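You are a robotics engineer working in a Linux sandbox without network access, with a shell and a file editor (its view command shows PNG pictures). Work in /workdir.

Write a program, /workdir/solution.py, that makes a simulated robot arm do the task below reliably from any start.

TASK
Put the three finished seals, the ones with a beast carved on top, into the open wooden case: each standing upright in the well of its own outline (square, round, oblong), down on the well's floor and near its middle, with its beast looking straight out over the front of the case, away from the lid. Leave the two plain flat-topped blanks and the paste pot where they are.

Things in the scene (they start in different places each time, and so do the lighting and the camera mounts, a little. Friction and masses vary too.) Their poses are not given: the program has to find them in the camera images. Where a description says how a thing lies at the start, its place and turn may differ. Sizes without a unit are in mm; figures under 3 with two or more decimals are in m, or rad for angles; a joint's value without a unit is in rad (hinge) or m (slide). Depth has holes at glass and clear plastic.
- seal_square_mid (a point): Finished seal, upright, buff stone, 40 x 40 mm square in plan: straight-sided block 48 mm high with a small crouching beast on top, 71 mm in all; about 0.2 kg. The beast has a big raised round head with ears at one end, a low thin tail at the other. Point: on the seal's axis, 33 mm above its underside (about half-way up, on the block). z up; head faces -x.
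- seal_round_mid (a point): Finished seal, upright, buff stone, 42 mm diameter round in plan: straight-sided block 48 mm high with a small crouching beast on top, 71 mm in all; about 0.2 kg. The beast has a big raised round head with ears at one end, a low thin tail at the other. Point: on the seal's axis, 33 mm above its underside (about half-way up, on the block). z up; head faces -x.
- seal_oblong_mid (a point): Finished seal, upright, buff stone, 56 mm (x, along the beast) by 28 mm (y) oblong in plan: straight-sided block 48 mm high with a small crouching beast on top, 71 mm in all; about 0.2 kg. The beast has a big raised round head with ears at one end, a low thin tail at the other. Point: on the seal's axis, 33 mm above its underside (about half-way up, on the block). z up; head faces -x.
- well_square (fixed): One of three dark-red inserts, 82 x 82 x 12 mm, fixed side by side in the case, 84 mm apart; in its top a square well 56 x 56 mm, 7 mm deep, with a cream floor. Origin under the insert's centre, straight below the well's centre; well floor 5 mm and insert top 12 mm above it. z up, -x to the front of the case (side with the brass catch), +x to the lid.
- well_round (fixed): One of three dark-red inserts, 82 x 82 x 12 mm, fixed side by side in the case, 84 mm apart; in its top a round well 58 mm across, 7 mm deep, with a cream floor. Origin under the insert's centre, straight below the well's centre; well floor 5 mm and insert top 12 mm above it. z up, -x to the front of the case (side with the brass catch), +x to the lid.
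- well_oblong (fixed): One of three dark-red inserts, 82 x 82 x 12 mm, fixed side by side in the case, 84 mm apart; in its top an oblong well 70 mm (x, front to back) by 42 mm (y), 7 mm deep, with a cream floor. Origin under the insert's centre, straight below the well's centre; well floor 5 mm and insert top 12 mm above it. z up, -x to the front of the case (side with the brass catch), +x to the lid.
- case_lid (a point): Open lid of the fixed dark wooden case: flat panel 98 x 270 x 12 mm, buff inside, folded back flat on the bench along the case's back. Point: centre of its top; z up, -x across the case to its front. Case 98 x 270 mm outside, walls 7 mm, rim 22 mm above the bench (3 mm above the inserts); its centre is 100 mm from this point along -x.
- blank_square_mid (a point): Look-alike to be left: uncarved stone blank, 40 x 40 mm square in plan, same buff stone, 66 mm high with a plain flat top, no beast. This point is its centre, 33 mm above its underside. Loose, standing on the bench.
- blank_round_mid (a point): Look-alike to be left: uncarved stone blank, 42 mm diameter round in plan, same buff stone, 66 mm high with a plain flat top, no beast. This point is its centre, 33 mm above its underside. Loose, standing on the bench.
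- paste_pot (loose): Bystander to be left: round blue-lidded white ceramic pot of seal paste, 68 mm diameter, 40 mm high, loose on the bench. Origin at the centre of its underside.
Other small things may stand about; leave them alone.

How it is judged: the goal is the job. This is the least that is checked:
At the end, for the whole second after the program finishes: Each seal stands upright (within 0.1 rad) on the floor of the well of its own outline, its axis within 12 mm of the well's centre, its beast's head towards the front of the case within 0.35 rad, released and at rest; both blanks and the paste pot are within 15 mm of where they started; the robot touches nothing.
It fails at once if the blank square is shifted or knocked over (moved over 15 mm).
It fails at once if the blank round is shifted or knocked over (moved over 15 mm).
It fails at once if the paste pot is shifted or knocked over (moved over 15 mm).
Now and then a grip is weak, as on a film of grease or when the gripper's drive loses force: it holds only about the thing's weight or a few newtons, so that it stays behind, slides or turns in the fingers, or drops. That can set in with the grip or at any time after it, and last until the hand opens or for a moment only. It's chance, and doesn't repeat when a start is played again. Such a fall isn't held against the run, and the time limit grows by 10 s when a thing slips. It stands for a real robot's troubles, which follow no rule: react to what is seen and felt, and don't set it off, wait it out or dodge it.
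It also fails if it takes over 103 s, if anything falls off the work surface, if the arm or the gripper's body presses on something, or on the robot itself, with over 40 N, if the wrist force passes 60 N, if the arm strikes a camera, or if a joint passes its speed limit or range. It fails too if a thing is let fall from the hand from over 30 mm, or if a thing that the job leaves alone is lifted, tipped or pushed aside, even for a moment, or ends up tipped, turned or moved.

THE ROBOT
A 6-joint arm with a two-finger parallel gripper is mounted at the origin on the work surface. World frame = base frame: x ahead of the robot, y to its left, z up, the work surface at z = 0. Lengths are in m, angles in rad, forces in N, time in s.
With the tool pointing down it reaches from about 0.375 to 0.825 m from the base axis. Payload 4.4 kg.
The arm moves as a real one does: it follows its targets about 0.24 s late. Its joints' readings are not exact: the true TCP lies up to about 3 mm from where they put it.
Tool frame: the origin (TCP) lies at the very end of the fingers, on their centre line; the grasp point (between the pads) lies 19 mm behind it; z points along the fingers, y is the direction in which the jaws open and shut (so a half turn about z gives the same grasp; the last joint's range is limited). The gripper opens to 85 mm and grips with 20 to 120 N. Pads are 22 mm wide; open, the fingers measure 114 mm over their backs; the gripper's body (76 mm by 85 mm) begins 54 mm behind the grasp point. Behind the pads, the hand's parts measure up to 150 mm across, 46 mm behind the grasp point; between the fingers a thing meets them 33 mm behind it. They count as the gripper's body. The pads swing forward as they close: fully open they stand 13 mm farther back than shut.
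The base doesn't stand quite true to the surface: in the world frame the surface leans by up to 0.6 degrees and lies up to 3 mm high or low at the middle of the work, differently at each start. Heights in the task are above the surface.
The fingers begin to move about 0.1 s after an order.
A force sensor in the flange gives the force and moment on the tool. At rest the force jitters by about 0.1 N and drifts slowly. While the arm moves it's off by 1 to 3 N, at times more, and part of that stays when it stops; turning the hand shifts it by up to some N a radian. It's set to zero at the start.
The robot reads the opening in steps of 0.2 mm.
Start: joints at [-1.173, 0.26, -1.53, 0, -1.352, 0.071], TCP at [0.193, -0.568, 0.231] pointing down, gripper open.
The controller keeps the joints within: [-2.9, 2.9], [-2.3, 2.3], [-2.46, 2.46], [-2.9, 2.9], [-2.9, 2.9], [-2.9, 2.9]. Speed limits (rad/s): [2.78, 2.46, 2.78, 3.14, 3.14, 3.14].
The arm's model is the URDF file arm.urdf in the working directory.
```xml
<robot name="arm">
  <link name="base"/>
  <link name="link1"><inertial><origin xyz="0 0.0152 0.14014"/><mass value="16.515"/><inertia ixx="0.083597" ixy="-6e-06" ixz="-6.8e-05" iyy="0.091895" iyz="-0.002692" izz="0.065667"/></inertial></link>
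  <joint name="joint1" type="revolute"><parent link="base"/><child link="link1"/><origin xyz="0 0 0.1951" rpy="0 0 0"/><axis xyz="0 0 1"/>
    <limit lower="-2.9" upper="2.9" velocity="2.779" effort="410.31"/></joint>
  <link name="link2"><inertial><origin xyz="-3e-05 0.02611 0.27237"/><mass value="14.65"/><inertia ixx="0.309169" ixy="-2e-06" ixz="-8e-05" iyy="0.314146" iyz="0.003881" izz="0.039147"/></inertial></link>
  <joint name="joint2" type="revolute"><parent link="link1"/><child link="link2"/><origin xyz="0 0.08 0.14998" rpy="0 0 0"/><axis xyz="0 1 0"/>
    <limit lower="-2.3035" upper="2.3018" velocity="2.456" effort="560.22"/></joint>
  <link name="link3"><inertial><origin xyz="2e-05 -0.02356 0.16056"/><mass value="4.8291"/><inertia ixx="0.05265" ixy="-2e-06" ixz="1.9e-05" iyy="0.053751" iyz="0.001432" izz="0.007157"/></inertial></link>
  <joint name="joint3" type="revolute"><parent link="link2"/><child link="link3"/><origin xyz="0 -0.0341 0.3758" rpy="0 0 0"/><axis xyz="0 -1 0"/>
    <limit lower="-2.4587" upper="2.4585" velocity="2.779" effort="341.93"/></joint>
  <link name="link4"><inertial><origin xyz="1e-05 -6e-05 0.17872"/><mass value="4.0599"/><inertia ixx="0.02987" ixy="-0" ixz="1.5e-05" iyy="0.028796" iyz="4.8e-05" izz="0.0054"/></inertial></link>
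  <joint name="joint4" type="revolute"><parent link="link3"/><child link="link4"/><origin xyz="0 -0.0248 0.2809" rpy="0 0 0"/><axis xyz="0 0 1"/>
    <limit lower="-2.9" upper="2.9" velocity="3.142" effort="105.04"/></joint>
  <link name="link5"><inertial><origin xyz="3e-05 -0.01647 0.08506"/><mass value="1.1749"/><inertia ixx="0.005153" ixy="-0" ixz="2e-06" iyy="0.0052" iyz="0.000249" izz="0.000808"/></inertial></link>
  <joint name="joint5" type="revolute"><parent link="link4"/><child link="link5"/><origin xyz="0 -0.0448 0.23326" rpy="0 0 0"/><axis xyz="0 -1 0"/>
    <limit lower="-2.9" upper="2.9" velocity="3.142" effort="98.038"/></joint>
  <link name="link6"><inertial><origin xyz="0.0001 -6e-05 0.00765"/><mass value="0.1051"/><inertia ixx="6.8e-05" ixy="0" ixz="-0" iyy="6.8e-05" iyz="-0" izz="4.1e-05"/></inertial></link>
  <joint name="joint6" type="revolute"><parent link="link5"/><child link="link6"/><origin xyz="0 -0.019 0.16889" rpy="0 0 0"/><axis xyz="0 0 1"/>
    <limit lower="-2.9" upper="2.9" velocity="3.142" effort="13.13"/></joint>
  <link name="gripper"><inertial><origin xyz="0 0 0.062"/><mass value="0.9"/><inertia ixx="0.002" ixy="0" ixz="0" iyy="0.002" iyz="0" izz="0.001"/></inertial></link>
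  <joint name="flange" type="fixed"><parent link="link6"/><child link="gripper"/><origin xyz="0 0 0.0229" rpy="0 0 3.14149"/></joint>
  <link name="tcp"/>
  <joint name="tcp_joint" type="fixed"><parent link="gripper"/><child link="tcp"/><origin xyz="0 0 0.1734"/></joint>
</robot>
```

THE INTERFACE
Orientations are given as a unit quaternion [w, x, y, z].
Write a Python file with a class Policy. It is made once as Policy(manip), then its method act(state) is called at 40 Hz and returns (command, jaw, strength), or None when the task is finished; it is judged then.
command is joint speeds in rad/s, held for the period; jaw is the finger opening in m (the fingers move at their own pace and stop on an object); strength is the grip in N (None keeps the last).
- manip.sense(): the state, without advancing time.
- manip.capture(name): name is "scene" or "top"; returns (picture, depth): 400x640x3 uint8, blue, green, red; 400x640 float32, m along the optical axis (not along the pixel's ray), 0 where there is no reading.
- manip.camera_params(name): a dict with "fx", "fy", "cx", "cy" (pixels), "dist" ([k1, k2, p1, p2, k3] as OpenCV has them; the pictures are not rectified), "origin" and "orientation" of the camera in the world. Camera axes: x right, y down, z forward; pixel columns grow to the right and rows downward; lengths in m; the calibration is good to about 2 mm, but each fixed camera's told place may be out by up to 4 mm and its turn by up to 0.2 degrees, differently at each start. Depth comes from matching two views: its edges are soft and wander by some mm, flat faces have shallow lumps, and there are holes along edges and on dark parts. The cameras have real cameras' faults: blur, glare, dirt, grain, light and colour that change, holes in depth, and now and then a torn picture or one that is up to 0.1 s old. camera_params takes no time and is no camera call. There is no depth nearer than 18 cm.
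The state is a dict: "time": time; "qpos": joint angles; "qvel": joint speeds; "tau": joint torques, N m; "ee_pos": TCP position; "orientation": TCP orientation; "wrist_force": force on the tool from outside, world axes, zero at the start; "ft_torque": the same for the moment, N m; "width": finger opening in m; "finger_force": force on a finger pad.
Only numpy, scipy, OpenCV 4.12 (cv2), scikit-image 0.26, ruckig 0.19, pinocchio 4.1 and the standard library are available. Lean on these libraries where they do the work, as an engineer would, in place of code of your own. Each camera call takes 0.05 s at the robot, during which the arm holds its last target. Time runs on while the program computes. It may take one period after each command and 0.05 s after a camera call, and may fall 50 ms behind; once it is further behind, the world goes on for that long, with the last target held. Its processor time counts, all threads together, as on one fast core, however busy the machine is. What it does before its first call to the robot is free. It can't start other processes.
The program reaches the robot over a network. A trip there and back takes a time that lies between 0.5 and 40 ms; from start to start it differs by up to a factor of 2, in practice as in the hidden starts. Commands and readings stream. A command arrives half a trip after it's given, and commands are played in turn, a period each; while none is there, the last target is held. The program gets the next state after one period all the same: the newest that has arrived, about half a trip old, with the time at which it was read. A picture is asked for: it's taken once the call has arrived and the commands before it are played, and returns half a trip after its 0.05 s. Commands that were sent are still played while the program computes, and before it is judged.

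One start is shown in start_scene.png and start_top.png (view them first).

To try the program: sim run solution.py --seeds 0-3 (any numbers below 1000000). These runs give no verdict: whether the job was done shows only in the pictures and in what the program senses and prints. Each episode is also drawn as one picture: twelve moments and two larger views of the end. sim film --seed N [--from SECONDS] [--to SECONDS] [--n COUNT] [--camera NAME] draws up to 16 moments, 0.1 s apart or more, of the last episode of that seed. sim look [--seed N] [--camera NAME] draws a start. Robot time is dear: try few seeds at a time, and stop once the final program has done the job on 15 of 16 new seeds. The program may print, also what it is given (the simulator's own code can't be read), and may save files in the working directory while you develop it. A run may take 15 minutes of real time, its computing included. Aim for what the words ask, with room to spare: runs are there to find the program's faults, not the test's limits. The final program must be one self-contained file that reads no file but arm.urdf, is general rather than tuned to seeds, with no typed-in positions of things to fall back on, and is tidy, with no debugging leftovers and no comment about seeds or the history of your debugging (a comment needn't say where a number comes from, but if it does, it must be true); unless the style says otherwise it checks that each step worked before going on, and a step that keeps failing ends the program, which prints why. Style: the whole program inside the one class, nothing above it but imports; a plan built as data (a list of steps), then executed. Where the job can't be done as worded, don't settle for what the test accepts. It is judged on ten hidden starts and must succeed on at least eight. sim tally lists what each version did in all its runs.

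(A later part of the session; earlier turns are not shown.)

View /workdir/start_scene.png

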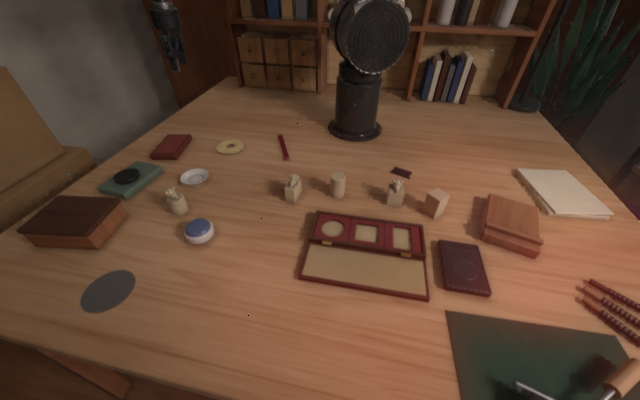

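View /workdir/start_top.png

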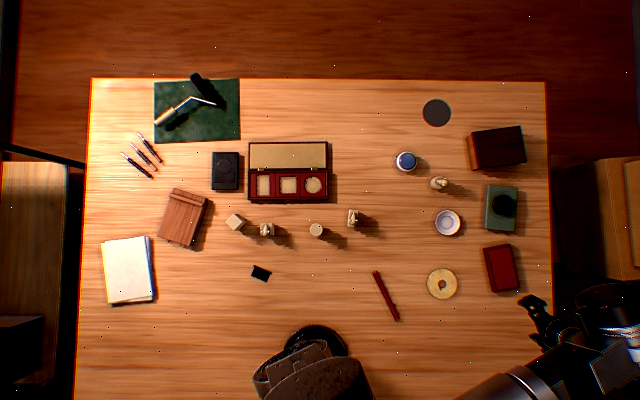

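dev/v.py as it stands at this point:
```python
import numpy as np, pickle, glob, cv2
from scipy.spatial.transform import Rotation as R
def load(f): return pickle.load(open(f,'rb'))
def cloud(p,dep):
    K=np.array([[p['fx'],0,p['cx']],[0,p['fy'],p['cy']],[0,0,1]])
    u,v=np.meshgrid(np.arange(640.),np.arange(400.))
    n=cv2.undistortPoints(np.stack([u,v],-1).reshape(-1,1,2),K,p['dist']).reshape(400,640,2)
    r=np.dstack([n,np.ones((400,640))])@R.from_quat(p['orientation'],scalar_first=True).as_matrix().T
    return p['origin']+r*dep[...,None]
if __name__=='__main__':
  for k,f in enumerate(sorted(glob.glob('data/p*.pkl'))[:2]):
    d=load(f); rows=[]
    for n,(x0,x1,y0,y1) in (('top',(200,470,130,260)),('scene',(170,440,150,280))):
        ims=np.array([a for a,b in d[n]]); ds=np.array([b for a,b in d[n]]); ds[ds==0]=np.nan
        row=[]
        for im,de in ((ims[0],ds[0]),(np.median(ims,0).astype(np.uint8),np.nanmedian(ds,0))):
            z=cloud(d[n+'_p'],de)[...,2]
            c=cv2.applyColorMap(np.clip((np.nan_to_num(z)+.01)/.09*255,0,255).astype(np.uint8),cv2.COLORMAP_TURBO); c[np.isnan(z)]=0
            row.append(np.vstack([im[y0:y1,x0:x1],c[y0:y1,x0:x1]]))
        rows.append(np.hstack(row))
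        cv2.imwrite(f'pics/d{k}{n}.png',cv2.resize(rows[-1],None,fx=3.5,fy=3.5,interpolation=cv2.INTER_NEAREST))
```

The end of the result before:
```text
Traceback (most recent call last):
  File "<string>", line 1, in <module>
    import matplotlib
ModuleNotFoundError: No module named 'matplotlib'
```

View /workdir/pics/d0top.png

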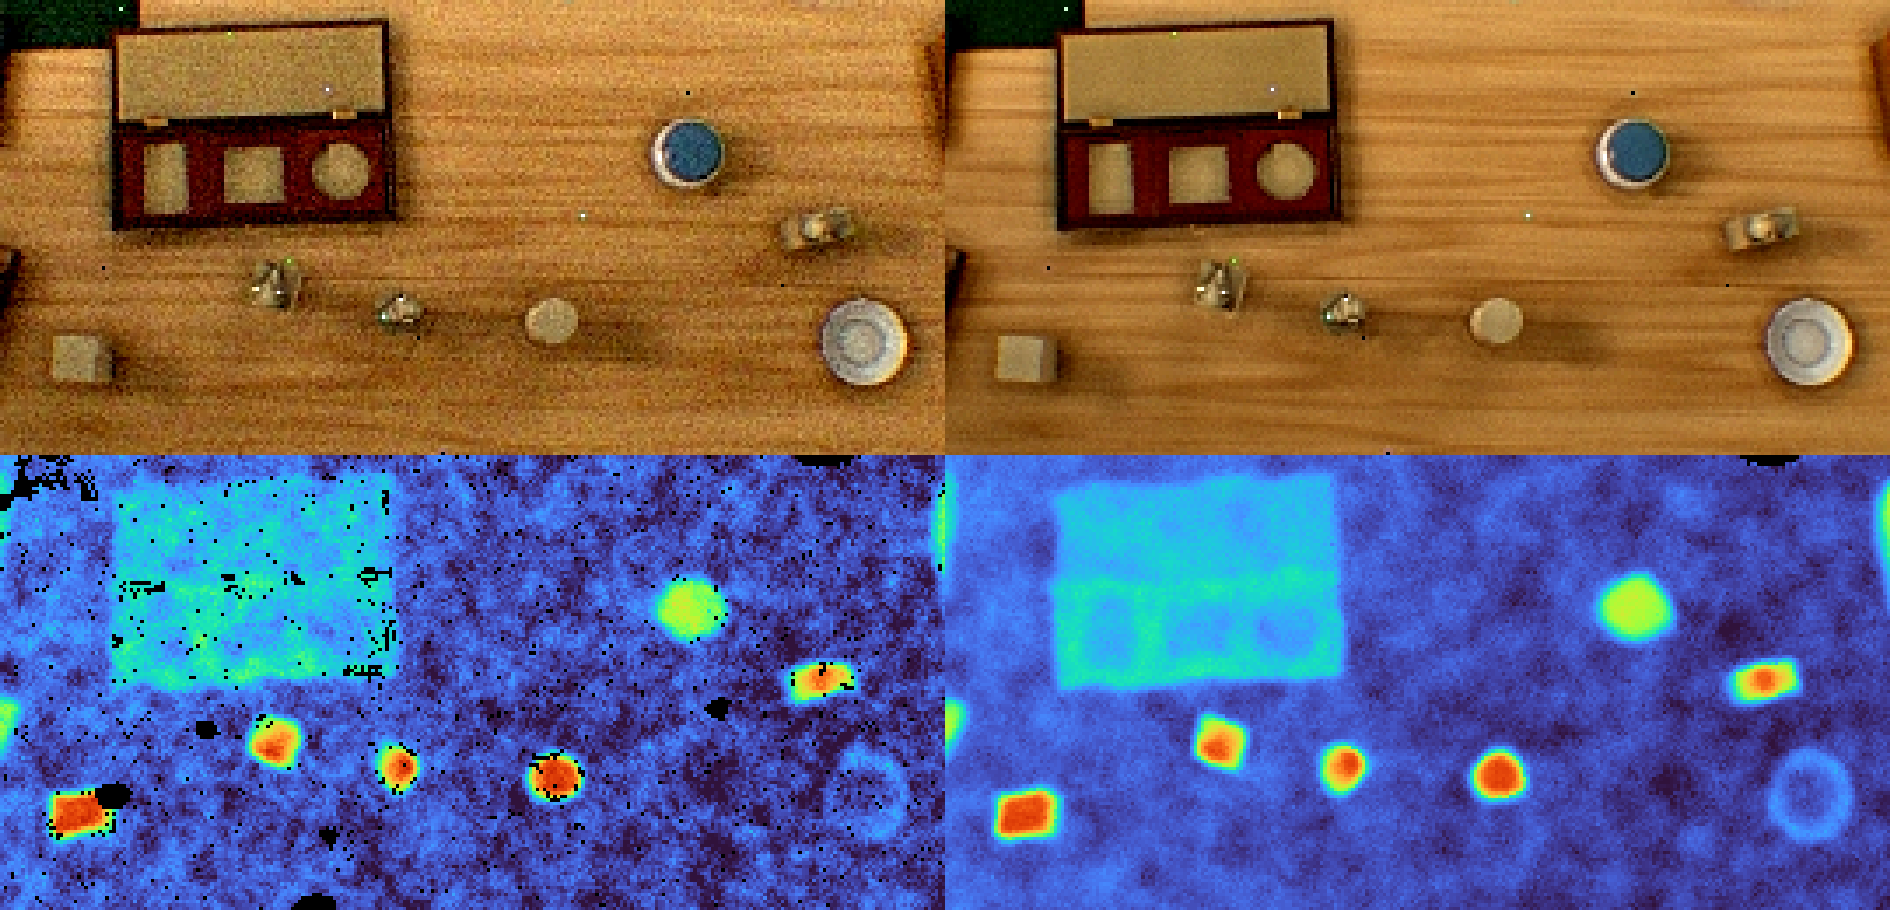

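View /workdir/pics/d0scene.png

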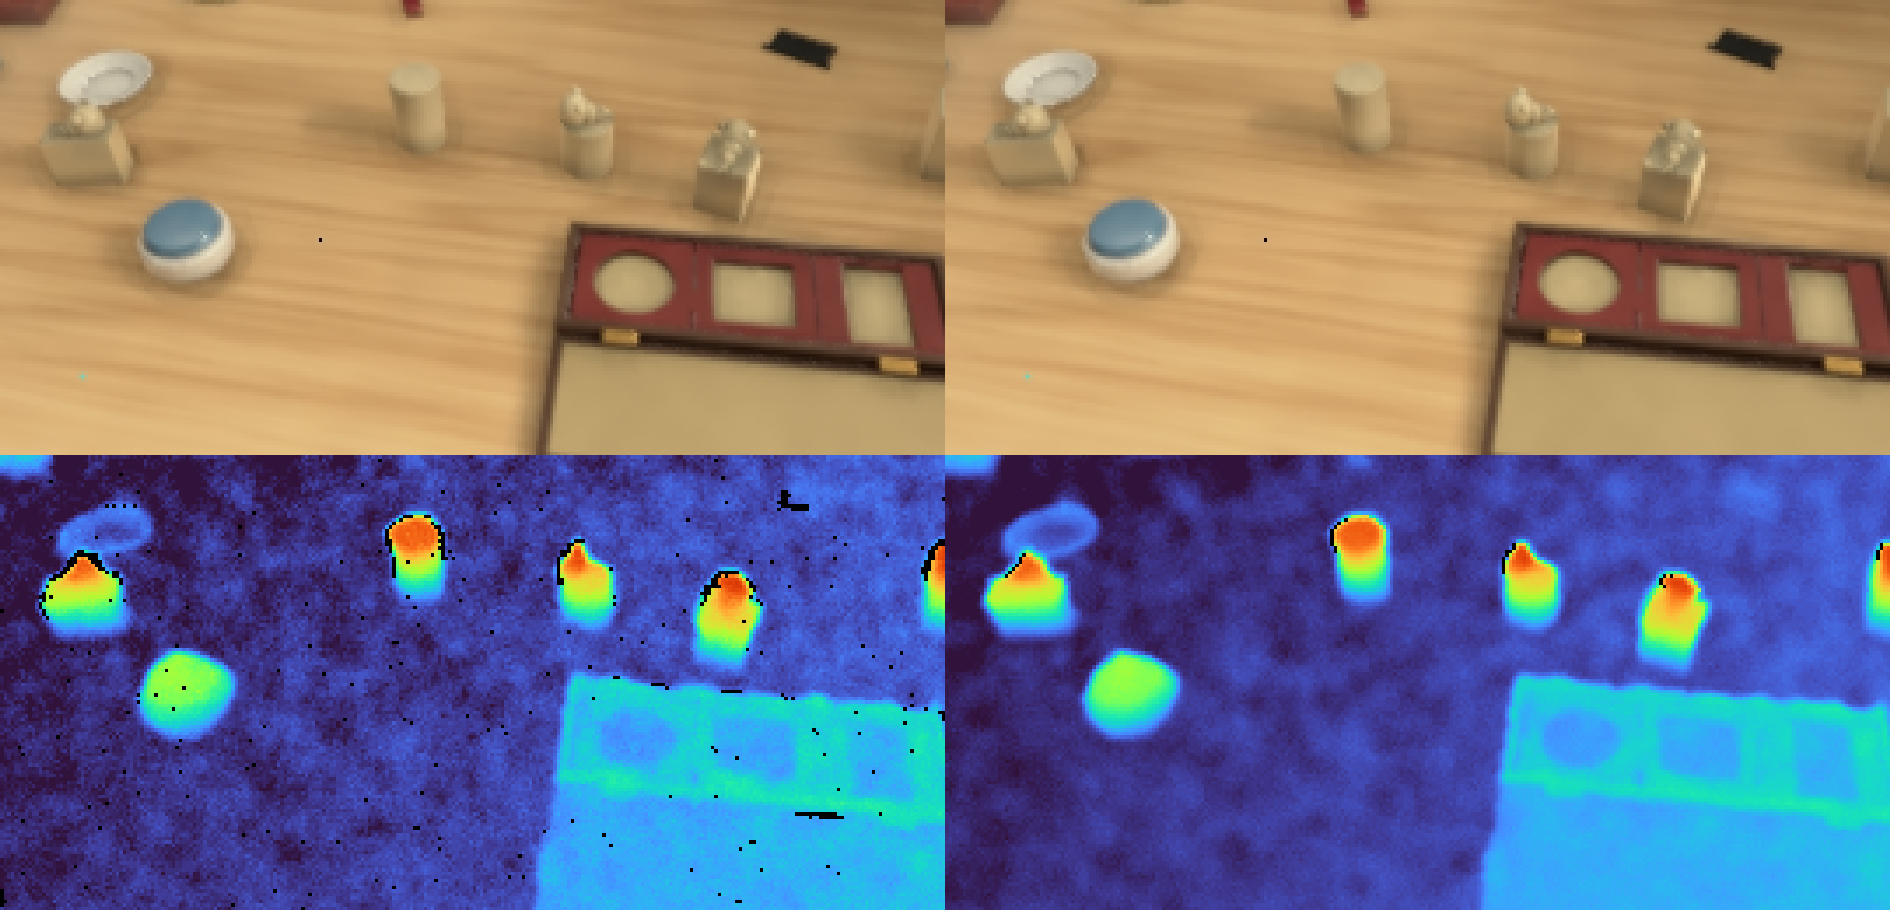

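```bash
cd /workdir; cat > dev/v2.py <<'E'
import sys; sys.path.insert(0,'dev')
from v import *
from scipy import ndimage as ni
def proj(p,P):
    K=np.array([[p['fx'],0,p['cx']],[0,p['fy'],p['cy']],[0,0,1]])
    Rm=R.from_quat(p['orientation'],scalar_first=True).as_matrix()
    return cv2.projectPoints((np.atleast_2d(P)-p['origin'])@Rm,np.zeros(3),np.zeros(3),K,p['dist'])[0].reshape(-1,2)
rows=[]
for k,f in enumerate(sorted(glob.glob('data/p*.pkl'))):
    d=load(f); V={}
    for n in ('top','scene'):
        ims=np.array([a for a,b in d[n]]); ds=np.array([b for a,b in d[n]]); ds[ds==0]=np.nan
        V[n]=(np.median(ims,0).astype(np.uint8),cloud(d[n+'_p'],np.nanmedian(ds,0)))
    P=V['top'][1]; m=(P[...,2]>.044)&(P[...,2]<.09)&(P[...,0]>.3)&(P[...,0]<.8)&(abs(P[...,1])<.46)
    L,n=ni.label(m)
    for i in range(1,n+1):
        q=P[L==i]
        if not 60<len(q)<300: continue
        print(k,len(q),q.mean(0).round(3),q[:,2].max().round(3))
        if np.median(q[:,2])>.060: continue
        row=[]
        for c in ('top','scene'):
            u,v=proj(d[c+'_p'],[*q.mean(0)[:2],.045])[0].round().astype(int)
            im=V[c][0][v-17:v+18,u-17:u+18]; z=V[c][1][v-17:v+18,u-17:u+18,2]
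            cc=cv2.applyColorMap(np.clip((np.nan_to_num(z)-.02)/.055*255,0,255).astype(np.uint8),cv2.COLORMAP_TURBO)
            row+= [cv2.resize(im,None,fx=6,fy=6,interpolation=cv2.INTER_CUBIC),cv2.resize(cc,None,fx=6,fy=6,interpolation=cv2.INTER_NEAREST)]
        rows.append(np.hstack(row))
while len(rows)%2: rows.append(rows[0]*0)
h=len(rows)//2
cv2.imwrite('pics/crops.png',np.hstack([np.vstack(rows[:h]),np.vstack(rows[h:])]))
E
python3 dev/v2.py 2>/dev/null; sim film --seed 0 --camera foo --n 1
```

View /workdir/pics/crops.png

```text
0 72 [ 0.562 -0.385  0.053] 0.063
0 90 [0.492 0.121 0.054] 0.066
0 75 [0.475 0.006 0.055] 0.067
0 120 [ 0.469 -0.135  0.059] 0.067
0 154 [0.426 0.296 0.06 ] 0.069
1 91 [0.51  0.092 0.058] 0.074
1 92 [ 0.499 -0.23   0.056] 0.071
1 94 [0.47  0.191 0.056] 0.071
1 121 [ 0.443 -0.118  0.06 ] 0.07
1 153 [ 0.421 -0.016  0.062] 0.071
2 84 [ 0.493 -0.024  0.055] 0.069
2 125 [0.411 0.094 0.06 ] 0.068
2 123 [ 0.409 -0.021  0.059] 0.068
2 91 [0.402 0.176 0.054] 0.069
2 103 [ 0.362 -0.242  0.054] 0.068
3 117 [0.57  0.233 0.059] 0.075
3 128 [ 0.553 -0.388  0.054] 0.07
3 185 [0.459 0.297 0.064] 0.075
3 125 [0.46  0.024 0.063] 0.073
3 119 [ 0.39  -0.224  0.059] 0.074
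refused: cameras: scene, top
```

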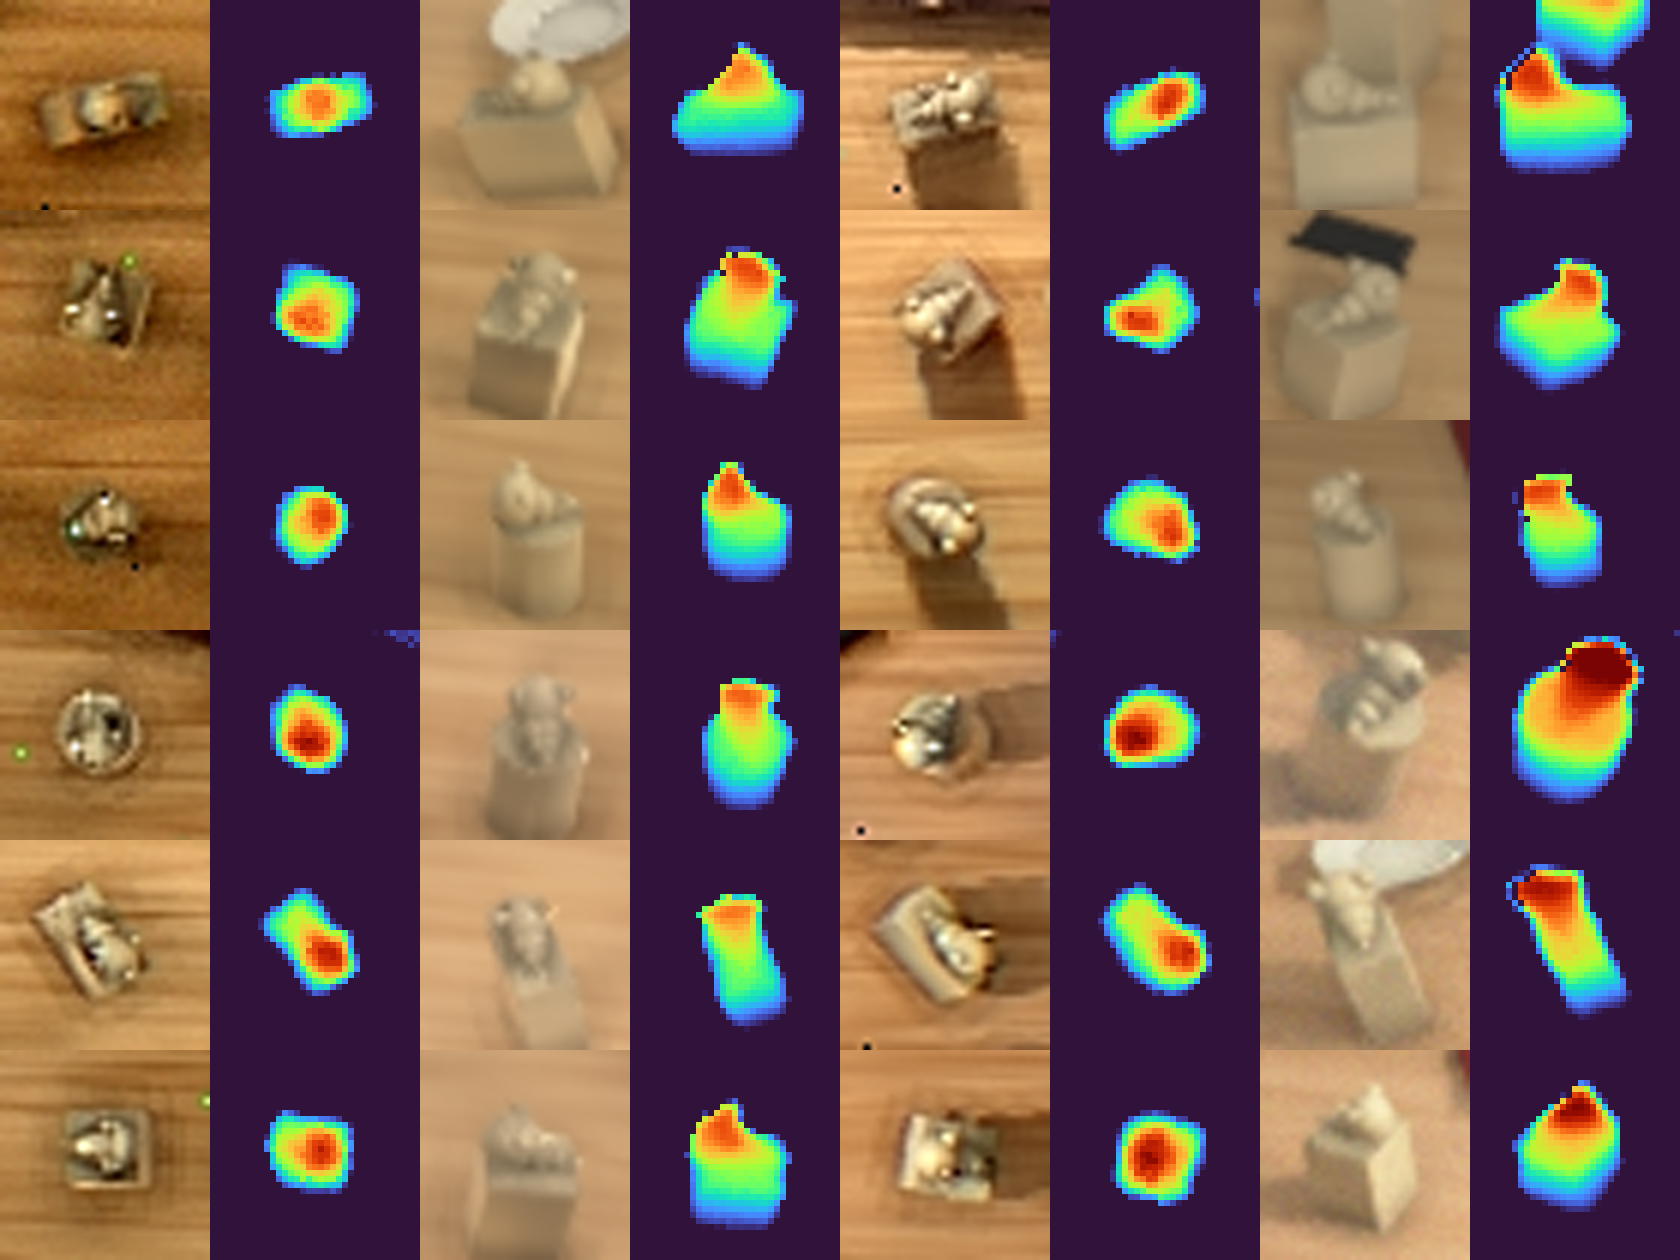

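```bash
cd /workdir; cat > dev/v3.py <<'E'
import sys; sys.path.insert(0,'dev')
from v import *
import os
org={0:.41774,1:.41252,2:.41005,3:.41342}
for f in sorted(glob.glob('data/p*.pkl')):
    d=load(f)
    s=[k for k,v in org.items() if abs(v-d['top_p']['origin'][0])<2e-5][0]; os.rename(f,f'data/s{s}.pkl')
    for n in ('top','scene'):
        ds=np.array([b for a,b in d[n]]); ds[ds==0]=np.nan
        P=cloud(d[n+'_p'],np.nanmedian(ds,0)).reshape(-1,3)
        P=P[(P[:,0]>.2)&(P[:,0]<.85)&(abs(P[:,1])<.5)&(abs(P[:,2])<.02)]
        A=np.c_[np.ones(len(P)),P[:,0]-.55,P[:,1]]; m=np.ones(len(P),bool)
        for t in (.008,.005,.003,.003):
            c=np.linalg.lstsq(A[m],P[m,2],rcond=None)[0]; m=abs(A@c-P[:,2])<t
        print(f,s,n,(c*1000).round(1),(A@c-P[:,2])[m].std(), [round(float(a.mean()),1) for a,b in d[n]], [round(float(np.nanmedian(b[150:250,250:400]-ds[0,150:250,250:400]))*1000,1) for b in ds])
E
python3 dev/v3.py 2>/dev/null
```

```text
data/p0_1169.pkl 2 top [-1.9  5.1  7.2] 0.0015033934719230334 [62.0, 62.4, 62.2, 62.7, 63.0, 62.9, 62.0, 62.3, 63.5, 63.2] [0.0, -0.1, 0.1, 0.2, 0.2, 0.1, -0.0, 0.1, 0.1, -0.1]
data/p0_1169.pkl 2 scene [-3.6  2.7 12.2] 0.0011177238743028293 [106.4, 113.9, 137.6, 129.1, 106.2, 106.2, 131.3, 106.9, 106.4, 106.4] [0.0, 0.1, -0.1, -0.1, 0.0, 0.1, -0.1, -0.1, 0.0, -0.2]
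data/p1_1172.pkl 3 top [ 2.5 10.1  0.8] 0.0014824759830704326 [82.0, 81.9, 82.0, 81.9, 82.0, 82.0, 82.0, 81.9, 81.8, 81.7] [0.0, -0.3, -0.0, -0.2, -0.2, -0.3, 0.1, -0.2, 0.0, 0.2]
data/p1_1172.pkl 3 scene [-4.3 12.   2.7] 0.001156715042704279 [97.1, 138.7, 146.1, 111.9, 111.6, 120.0, 111.9, 101.5, 111.6, 111.4] [0.0, -0.3, -0.2, -0.1, 0.1, -0.1, -0.1, 0.0, 0.0, -0.1]
data/p2_1170.pkl 1 top [-2.5 -9.   3.9] 0.001498542590344806 [91.2, 91.2, 91.2, 91.2, 91.2, 91.2, 91.2, 91.2, 91.2, 91.2] [0.0, 0.3, 0.0, 0.1, 0.2, 0.2, 0.2, 0.3, -0.0, 0.1]
data/p2_1170.pkl 1 scene [-2.  -7.1  2.8] 0.0011120473940477522 [93.5, 112.8, 100.4, 127.9, 115.3, 99.5, 99.5, 99.6, 99.8, 100.5] [0.0, -0.2, -0.1, -0.2, -0.0, -0.0, -0.2, -0.1, -0.1, 0.0]
data/p3_1165.pkl 0 top [ 3.8 -0.2  7.1] 0.0014635730646581802 [77.7, 77.7, 77.7, 77.7, 77.7, 77.7, 77.7, 77.7, 77.7, 77.7] [0.0, -0.0, -0.5, -0.4, -0.3, -0.0, -0.1, -0.2, -0.1, -0.2]
data/p3_1165.pkl 0 scene [ 7.6 -3.   9.3] 0.001135619997020808 [118.2, 117.1, 120.1, 134.1, 116.8, 116.4, 162.7, 119.0, 112.2, 112.2] [0.0, 0.1, -0.2, -0.1, 0.1, 0.0, -0.1, -0.0, -0.1, 0.0]
```

```bash
cd /workdir; cat > dev/close.py <<'E'
import numpy as np, pickle, os, pinocchio as pin
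class Policy:
    def __init__(s, manip):
        s.model=pin.buildModelFromUrdf('arm.urdf'); s.data=s.model.createData(); s.f=s.model.getFrameId('tcp')
        s.m=manip; s.g=s.run(); s.jaw=.085; s.log=[]; s.shots=[]; s.tag=''
    def fk(s,q):
        pin.framesForwardKinematics(s.model,s.data,q); return s.data.oMf[s.f].copy()
    def ik(s,p,yaw,q):
        c,n=np.cos(yaw),np.sin(yaw); T=pin.SE3(np.array([[c,n,0],[n,-c,0],[0,0,-1.]]),np.array(p,float))
        for i in range(30):
            e=pin.log6(s.fk(q).actInv(T)).vector
            if np.linalg.norm(e)<1e-6: break
            q=q+np.linalg.solve(pin.computeFrameJacobian(s.model,s.data,q,s.f),e)
        return q
    def act(s,st):
        s.st=st; s.log.append(dict(st,tag=s.tag,qt=getattr(s,'q',None)))
        v=next(s.g,None)
        if v is None:
            pickle.dump((s.log,s.shots,{n:s.m.camera_params(n) for n in('top','scene')}),open('/workdir/data/close.pkl','wb')); print(os.getcwd()); return None
        return v,s.jaw,60
    def mv(s,x,T,tag=''):
        s.tag=tag; x=np.array(x,float); n=int(T*40); a=s.x
        for i in range(1,n+1):
            u=i/n; y=a+(x-a)*(10*u**3-15*u**4+6*u**5); q=s.ik(y[:3],y[3],s.q); v=(q-s.q)*40; s.q=q; yield v
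        s.x=x
        yield from s.wait(.5)
    def wait(s,T):
        for i in range(int(T*40)): yield np.zeros(6)
    def shot(s,n=5):
        s.shots.append((s.st,[s.m.capture('scene') for i in range(n)],[s.m.capture('top') for i in range(1)]))
    def run(s):
        s.q=s.st['qpos'].copy(); T=s.fk(s.q); s.x=np.r_[T.translation,np.arctan2(T.rotation[1,0],T.rotation[0,0])]; print(s.x)
        y=-np.pi/2-.12
        yield from s.mv([.388,-.224,.12,y],2)
        yield from s.mv([.388,-.224,.026,y],1.5)
        s.jaw=0; s.tag='close'; yield from s.wait(1.2); print(s.st['width']); s.shot()
        yield from s.mv([.388,-.224,.13,y],1.5,'lift')
        yield from s.mv([.80,.07,.33,y],3,'carry'); print(s.q)
        for k in range(7):
            yield from s.mv([.80,.07,.33,y+k*np.pi/6],.7,'turn'); s.shot()
        yield from s.mv([.62,.08,.13,0],2,'carry')
        yield from s.mv([.62,.08,.065,0],1,'carry'); s.shot()
        yield from s.mv([.62,.08,.065,y],1.5,'carry'); s.shot()
E
sim run dev/close.py --seeds 0; ls pics
```

```text
seed 0: stopped at 30.23 s: the program stopped with an error, or used up its computing time (30.23 s)
  peaks (forces smoothed over 0.04 s; joint_speed as a share of its limit): {'wrist_N': 45.66, 'joint_speed': 0.63}
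  printed:
    Traceback (most recent call last):
      File "/workdir/dev/close.py", line 19, in act
        pickle.dump((s.log,s.shots,{n:s.m.camera_params(n) for n in('top','scene')}),open('/workdir/data/close.pkl','wb')); print(os.getcwd()); return None
        ~~~~~~~~~~~^^^^^^^^^^^^^^^^^^^^^^^^^^^^^^^^^^^^^^^^^^^^^^^^^^^^^^^^^^^^^^^^^^^^^^^^^^^^^^^^^^^^^^^^^^^^^^^^^^^^^^^
    OSError: [Errno 27] File too large
    [ 0.19249078 -0.56795609  0.23074051 -1.24399034]
    0.039372
    [ 1.40474640e-01  9.44138236e-01 -3.71595927e-01 -5.97106598e-18
     -1.82585849e+00  1.83137362e+00]
seed 0 drawn, picture: /workdir/pics/film_5_0.png
1 run
crops.png
d0scene.png
d0top.png
d1scene.png
d1top.png
film_5_0.png
look_1.png
look_2.png
look_3.png
```

View /workdir/pics/film_5_0.png

```bash
cd /workdir; ls -la data; python3 - <<'E'
import pickletools,pickle,io
E
```

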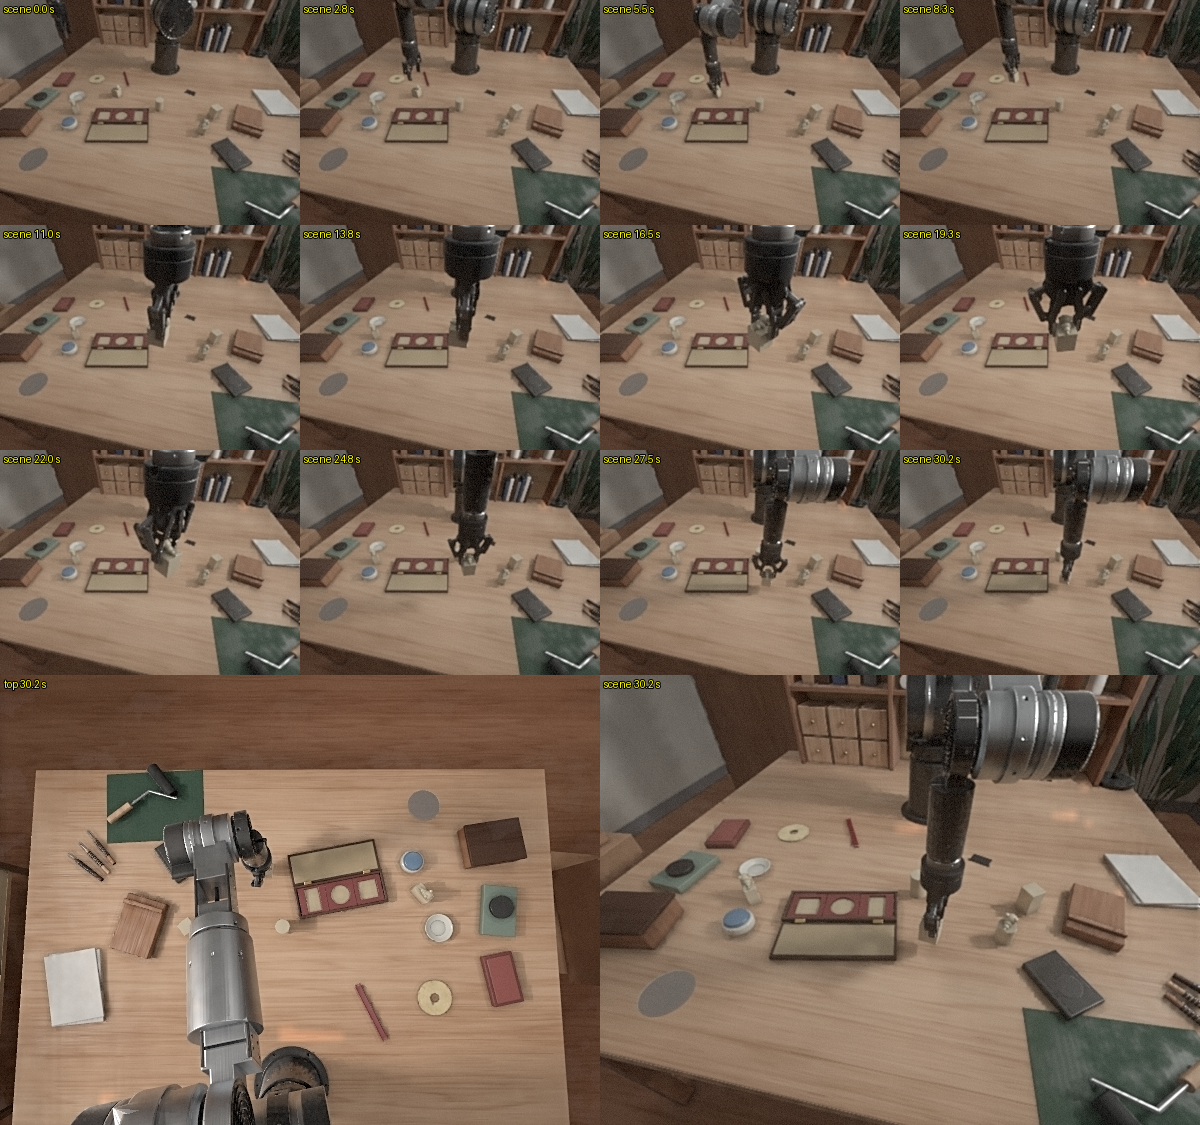

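```text
total 205560
drwxr-xr-x 2 agent agent     4096 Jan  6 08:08 .
drwxr-xr-x 5 agent agent     4096 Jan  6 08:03 ..
-rw-r--r-- 1 agent agent 67108864 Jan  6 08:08 close.pkl
-rw-r--r-- 1 agent agent 35843264 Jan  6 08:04 s0.pkl
-rw-r--r-- 1 agent agent 35843264 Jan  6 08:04 s1.pkl
-rw-r--r-- 1 agent agent 35843264 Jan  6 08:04 s2.pkl
-rw-r--r-- 1 agent agent 35843264 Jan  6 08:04 s3.pkl
```

```bash
cd /workdir; cat > dev/sal.py <<'E'
import pickle, numpy as np, cv2
u=pickle._Unpickler(open('data/close.pkl','rb'))
try: u.load()
except Exception as e: print(repr(e))
st=[x for ms in u.metastack+[u.stack] for x in ms]
log=st[0]; shots=[x for x in st if isinstance(x,tuple) and len(x)==3 and isinstance(x[0],dict)]
print(len(log),len(shots))
pickle.dump((log,shots),open('data/close2.pkl','wb'))
np.set_printoptions(precision=3,suppress=True,linewidth=200)
for l in log[130:330:3]+log[330::20]: print(round(l['time'],2),l['tag'],l['ee_pos'],l['wrist_force'].round(1),l['ft_torque'],round(l['width'],4),round(l['finger_force'],1))
ims=[cv2.resize(np.median([a for a,b in s[1]],0).astype(np.uint8)[150:290,270:410],None,fx=3.4,fy=3.4,interpolation=cv2.INTER_CUBIC) for s in shots[1:]]
ims+= [ims[0]*0]*(8-len(ims))
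cv2.imwrite('pics/cl.png',np.vstack([np.hstack(ims[:4]),np.hstack(ims[4:8])]))
E
python3 dev/sal.py
```

View /workdir/pics/cl.png

```text
EOFError()
1025 6
3.24  [ 0.389 -0.224  0.1  ] [ 3.6 -1.6  0.6] [-0.046 -0.122 -0.002] 0.0851 0.0
3.32  [ 0.389 -0.224  0.092] [ 3.6 -2.1  0.2] [-0.047 -0.11   0.003] 0.0851 0.0
3.39  [ 0.388 -0.224  0.084] [ 2.9 -1.5  0.4] [-0.044 -0.105 -0.001] 0.0851 0.0
3.47  [ 0.388 -0.224  0.075] [ 2.8 -0.7  0.4] [-0.028 -0.108  0.016] 0.0851 0.0
3.54  [ 0.388 -0.224  0.067] [ 3.6 -1.5 -0.8] [-0.046 -0.117 -0.005] 0.0851 0.0
3.62  [ 0.388 -0.224  0.059] [ 3.1 -2.1 -0.9] [-0.077 -0.115 -0.006] 0.0851 0.0
3.69  [ 0.388 -0.224  0.051] [ 3.2 -1.6 -0.2] [-0.044 -0.113  0.003] 0.0851 0.0
3.77  [ 0.388 -0.224  0.044] [ 3.5 -1.9  0.1] [-0.063 -0.116 -0.006] 0.0851 0.0
3.84  [ 0.388 -0.224  0.038] [ 3.3 -1.6 -0. ] [-0.054 -0.113 -0.   ] 0.0851 0.0
3.92  [ 0.388 -0.224  0.034] [ 3.4 -1.  -0.7] [-0.031 -0.118  0.004] 0.0851 0.0
3.99  [ 0.388 -0.224  0.031] [ 3.1 -0.8  0.4] [-0.041 -0.116 -0.014] 0.0851 0.0
4.07  [ 0.388 -0.224  0.029] [ 3.2 -0.9  0.4] [-0.029 -0.115  0.003] 0.0851 0.0
4.14  [ 0.388 -0.224  0.028] [ 3.3 -1.5 -0.2] [-0.048 -0.111  0.004] 0.0851 0.0
4.22  [ 0.389 -0.224  0.028] [ 3.9 -1.   0.3] [-0.03  -0.125 -0.006] 0.0851 0.0
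4.29  [ 0.389 -0.224  0.028] [ 3.5 -1.2 -0.1] [-0.045 -0.135  0.   ] 0.0851 0.0
4.37  [ 0.389 -0.224  0.028] [ 3.4 -1.2 -0.5] [-0.038 -0.112  0.002] 0.0851 0.0
4.44  [ 0.389 -0.224  0.028] [ 3.6 -1.4 -0.2] [-0.044 -0.112 -0.002] 0.0851 0.0
4.52 close [ 0.389 -0.224  0.027] [ 3.4 -1.4 -0.2] [-0.044 -0.123  0.005] 0.0851 0.0
4.59 close [ 0.389 -0.224  0.027] [ 3.6 -1.4 -0.2] [-0.046 -0.118 -0.002] 0.0851 0.0
4.67 close [ 0.389 -0.224  0.027] [ 3.1 -1.7 -0.5] [-0.052 -0.102  0.005] 0.0794 0.0
4.74 close [ 0.388 -0.224  0.026] [ 3.1 -1.4  0. ] [-0.056 -0.107 -0.006] 0.0694 0.0
4.82 close [ 0.388 -0.224  0.026] [ 3.2 -1.4 -0.2] [-0.042 -0.117 -0.003] 0.0585 0.0
4.89 close [ 0.388 -0.224  0.026] [ 3.3 -1.3  0.5] [-0.031  0.085 -0.013] 0.0473 0.7
4.97 close [ 0.389 -0.224  0.026] [ 1.7  0.8 48.5] [ 0.319  0.301 -0.025] 0.0394 56.6
5.04 close [ 0.389 -0.224  0.026] [ 1.   0.1 45.3] [ 0.27   0.398 -0.003] 0.0394 56.3
5.12 close [ 0.389 -0.224  0.026] [ 1.1  0.3 45.3] [ 0.272  0.403 -0.011] 0.0394 56.3
5.19 close [ 0.389 -0.224  0.026] [ 1.2  0.3 45.3] [ 0.266  0.397 -0.018] 0.0394 56.3
5.27 close [ 0.389 -0.224  0.026] [ 1.3  0.3 45.3] [ 0.27   0.401 -0.022] 0.0394 56.3
5.34 close [ 0.389 -0.224  0.026] [ 1.2  0.2 45.4] [ 0.277  0.393 -0.017] 0.0394 56.3
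5.42 close [ 0.389 -0.224  0.026] [ 1.2  0.4 45.2] [ 0.278  0.412 -0.016] 0.0394 56.3
5.49 close [ 0.389 -0.224  0.026] [ 1.4  0.3 45.4] [ 0.266  0.403 -0.012] 0.0394 56.3
5.57 close [ 0.389 -0.224  0.026] [ 1.1  0.2 45.3] [ 0.279  0.401 -0.022] 0.0394 56.3
5.64 close [ 0.389 -0.224  0.026] [ 1.2  0.4 45.2] [ 0.28   0.408 -0.018] 0.0394 56.3
6.17 lift [ 0.389 -0.224  0.026] [ 1.2  0.3 45.3] [ 0.273  0.399 -0.016] 0.0394 56.3
6.25 lift [ 0.389 -0.224  0.026] [ 1.1  0.4 45.3] [ 0.274  0.42  -0.013] 0.0394 56.3
6.33 lift [ 0.389 -0.224  0.026] [ 1.2  0.1 45.3] [ 0.268  0.403 -0.004] 0.0394 56.3
6.4 lift [ 0.389 -0.224  0.026] [ 1.1  0.2 45.2] [ 0.268  0.397 -0.009] 0.0394 56.3
6.47 lift [ 0.389 -0.224  0.026] [ 1.1  0.7 45.5] [ 0.278  0.404 -0.015] 0.0394 56.3
6.55 lift [ 0.389 -0.224  0.026] [ 1.2  0.2 44.1] [ 0.249  0.408 -0.014] 0.0394 56.3
6.62 lift [ 0.388 -0.224  0.027] [ 3.3 -1.1 -2.2] [ 0.003 -0.147  0.007] 0.0392 60.0
6.7 lift [ 0.387 -0.223  0.028] [ 4.5 -1.2 -2.3] [-0.027 -0.149  0.013] 0.0392 59.9
6.78 lift [ 0.384 -0.222  0.032] [ 2.9 -1.5 -2.7] [-0.026 -0.1   -0.006] 0.0392 59.9
6.85 lift [ 0.383 -0.222  0.038] [ 4.1 -1.3 -2.3] [-0.021 -0.125  0.003] 0.0392 59.9
6.92 lift [ 0.383 -0.222  0.046] [ 2.4 -0.8 -2.3] [-0.006 -0.078  0.001] 0.0392 59.9
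7.0 lift [ 0.384 -0.222  0.057] [ 3.  -1.2 -2.5] [-0.032 -0.096 -0.006] 0.0392 59.9
7.08 lift [ 0.387 -0.224  0.069] [ 3.6 -1.3 -1.4] [-0.032 -0.125 -0.004] 0.0392 59.9
7.15 lift [ 0.389 -0.224  0.08 ] [ 3.7 -1.5 -1. ] [-0.062 -0.136  0.007] 0.0392 59.9
7.22 lift [ 0.39  -0.225  0.089] [ 3.7 -1.5 -1.9] [-0.039 -0.119  0.003] 0.0392 59.9
7.3 lift [ 0.39  -0.225  0.098] [ 3.5 -2.1 -2.4] [-0.058 -0.12  -0.006] 0.0392 59.9
7.38 lift [ 0.389 -0.224  0.105] [ 3.9 -1.3 -1.9] [-0.031 -0.105  0.009] 0.0392 59.9
7.45 lift [ 0.389 -0.224  0.112] [ 3.6 -1.4 -2.4] [-0.056 -0.115  0.002] 0.0392 59.9
7.53 lift [ 0.389 -0.224  0.118] [ 3.8 -1.  -1.8] [-0.021 -0.127 -0.006] 0.0392 59.9
7.6 lift [ 0.389 -0.224  0.123] [ 3.8 -1.2 -2.2] [-0.027 -0.127  0.008] 0.0392 59.9
7.67 lift [ 0.389 -0.224  0.126] [ 3.2 -1.1 -2. ] [-0.02  -0.106  0.013] 0.0392 59.9
7.75 lift [ 0.389 -0.224  0.128] [ 3.5 -1.1 -2.3] [-0.019 -0.124  0.003] 0.0392 59.9
7.83 lift [ 0.389 -0.224  0.129] [ 3.6 -1.2 -2.3] [-0.029 -0.12  -0.004] 0.0392 59.9
7.9 lift [ 0.388 -0.224  0.129] [ 3.7 -1.  -2.1] [-0.032 -0.129 -0.001] 0.0392 59.9
7.97 lift [ 0.388 -0.224  0.129] [ 3.5 -1.4 -2.3] [-0.038 -0.117 -0.005] 0.0392 59.9
8.05 lift [ 0.388 -0.224  0.129] [ 3.9 -1.  -2.3] [-0.027 -0.121  0.005] 0.0392 59.9
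8.12 lift [ 0.388 -0.224  0.129] [ 3.8 -1.2 -2.1] [-0.025 -0.129 -0.003] 0.0392 59.9
8.2 carry [ 0.388 -0.224  0.13 ] [ 3.8 -1.4 -2.1] [-0.038 -0.129 -0.001] 0.0392 59.9
8.28 carry [ 0.388 -0.224  0.13 ] [ 3.6 -1.3 -2. ] [-0.038 -0.112 -0.015] 0.0392 59.9
8.35 carry [ 0.388 -0.224  0.13 ] [ 3.2 -1.8 -1.4] [-0.043 -0.111 -0.002] 0.0392 59.9
8.43 carry [ 0.388 -0.224  0.131] [ 3.2 -1.8 -1.8] [-0.061 -0.09  -0.004] 0.0392 59.9
8.5 carry [ 0.389 -0.224  0.131] [ 3.6 -1.3 -2. ] [-0.041 -0.107 -0.002] 0.0392 59.9
8.57 carry [ 0.39  -0.223  0.132] [ 3.1 -1.7 -2.4] [-0.04  -0.088  0.007] 0.0392 59.9
8.65 carry [ 0.392 -0.222  0.133] [ 2.9 -2.4 -2.4] [-0.039 -0.085 -0.004] 0.0392 59.9
8.7 carry [ 0.393 -0.221  0.134] [ 2.9 -1.8 -2. ] [-0.037 -0.071  0.006] 0.0392 59.9
9.2 carry [ 0.44  -0.187  0.155] [ 3.  -2.4 -2.5] [-0.058 -0.094 -0.003] 0.0392 59.9
9.7 carry [ 0.543 -0.114  0.206] [ 3.4 -1.4 -2.4] [-0.05  -0.094  0.002] 0.0392 59.9
10.2 carry [ 0.668 -0.024  0.266] [ 2.6 -0.9 -2.9] [-0.033 -0.097 -0.002] 0.0392 59.9
10.7 carry [0.763 0.045 0.311] [ 4.2 -1.5 -0.7] [-0.012 -0.148 -0.   ] 0.0392 59.9
11.2 carry [0.799 0.071 0.325] [ 2.9 -1.1 -2.5] [-0.017 -0.122  0.002] 0.0392 59.9
11.7 turn [0.8   0.071 0.33 ] [ 3.3 -1.4 -2.2] [-0.039 -0.12  -0.002] 0.0392 59.9
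12.2 turn [0.8   0.071 0.331] [ 3.8 -1.4 -2.2] [-0.042 -0.127  0.001] 0.0392 59.9
12.7 turn [0.8   0.07  0.331] [ 3.8 -1.1 -2.2] [-0.03  -0.132 -0.004] 0.0392 59.9
13.66 turn [0.8   0.07  0.331] [ 3.1 -1.5 -2.2] [-0.032 -0.096 -0.004] 0.0392 59.9
14.16 turn [0.8   0.07  0.331] [-0.5  0.6 -1.9] [0.022 0.027 0.004] 0.0392 60.0
15.12 turn [0.8   0.07  0.331] [-1.1  0.4 -2.2] [0.018 0.048 0.011] 0.0392 60.0
15.62 turn [0.8   0.07  0.331] [-2.6  0.6 -2.1] [0.024 0.122 0.017] 0.0392 60.1
16.12 turn [0.8   0.069 0.331] [-5.4  0.1 -2.3] [0.005 0.209 0.04 ] 0.0392 60.1
17.09 turn [0.8   0.069 0.33 ] [-6.2 -0.9 -1.2] [-0.031  0.224  0.037] 0.0392 60.1
17.59 turn [0.8  0.07 0.33] [-9.3 -2.8 -2.9] [-0.115  0.332  0.072] 0.0392 60.1
18.56 turn [0.8  0.07 0.33] [-9.9 -3.4 -1.7] [-0.122  0.333  0.07 ] 0.0392 60.1
19.06 turn [0.8  0.07 0.33] [-10.4  -7.1  -2. ] [-0.244  0.349  0.103] 0.0392 60.1
20.02 turn [0.8  0.07 0.33] [-10.6  -7.2  -2. ] [-0.253  0.365  0.112] 0.0392 60.1
20.52 turn [0.8  0.07 0.33] [-11.3  -9.7  -1.7] [-0.331  0.38   0.127] 0.0392 60.1
21.02 turn [0.8  0.07 0.33] [-10.3 -11.8  -1.8] [-0.419  0.349  0.155] 0.0392 60.1
21.98 turn [0.8   0.07  0.331] [-10.4 -12.4  -1.7] [-0.432  0.356  0.155] 0.0392 60.1
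22.48 turn [0.8   0.07  0.331] [ -7.3 -15.5  -2.1] [-0.539  0.252  0.157] 0.0392 60.1
23.44 carry [0.8   0.07  0.331] [ -7.1 -15.5  -2.3] [-0.558  0.237  0.177] 0.0392 60.1
23.94 carry [0.79  0.069 0.317] [ -6.4 -15.   -1.4] [-0.533  0.244  0.165] 0.0392 59.9
24.44 carry [0.73  0.073 0.255] [-11.2 -12.4  -1.4] [-0.422  0.361  0.139] 0.0392 59.9
24.94 carry [0.653 0.077 0.17 ] [-10.4  -5.9  -2.5] [-0.222  0.391  0.095] 0.0392 59.9
25.44 carry [0.623 0.079 0.135] [-9.5 -4.1 -2. ] [-0.149  0.325  0.083] 0.0392 59.9
25.94 carry [0.62  0.08  0.131] [-9.5 -4.4 -1.3] [-0.153  0.337  0.079] 0.0392 59.9
26.44 carry [0.622 0.081 0.113] [-9.2 -4.7 -1.2] [-0.141  0.337  0.078] 0.0392 60.0
26.94 carry [0.62  0.08  0.067] [-9.9 -3.8 -2.1] [-0.148  0.342  0.091] 0.0392 60.0
27.91 carry [0.62  0.08  0.065] [-9.8 -4.4 -2. ] [-0.15   0.347  0.09 ] 0.0392 60.0
28.41 carry [0.62  0.08  0.065] [-8.8 -3.  -1.5] [-0.081  0.296  0.058] 0.0392 59.9
28.91 carry [0.62  0.08  0.065] [-1.3  0.4 -1.5] [0.03  0.043 0.002] 0.0392 59.9
29.41 carry [0.62  0.08  0.065] [ 3.  -1.6 -1.6] [-0.027 -0.109 -0.006] 0.0392 59.9
```

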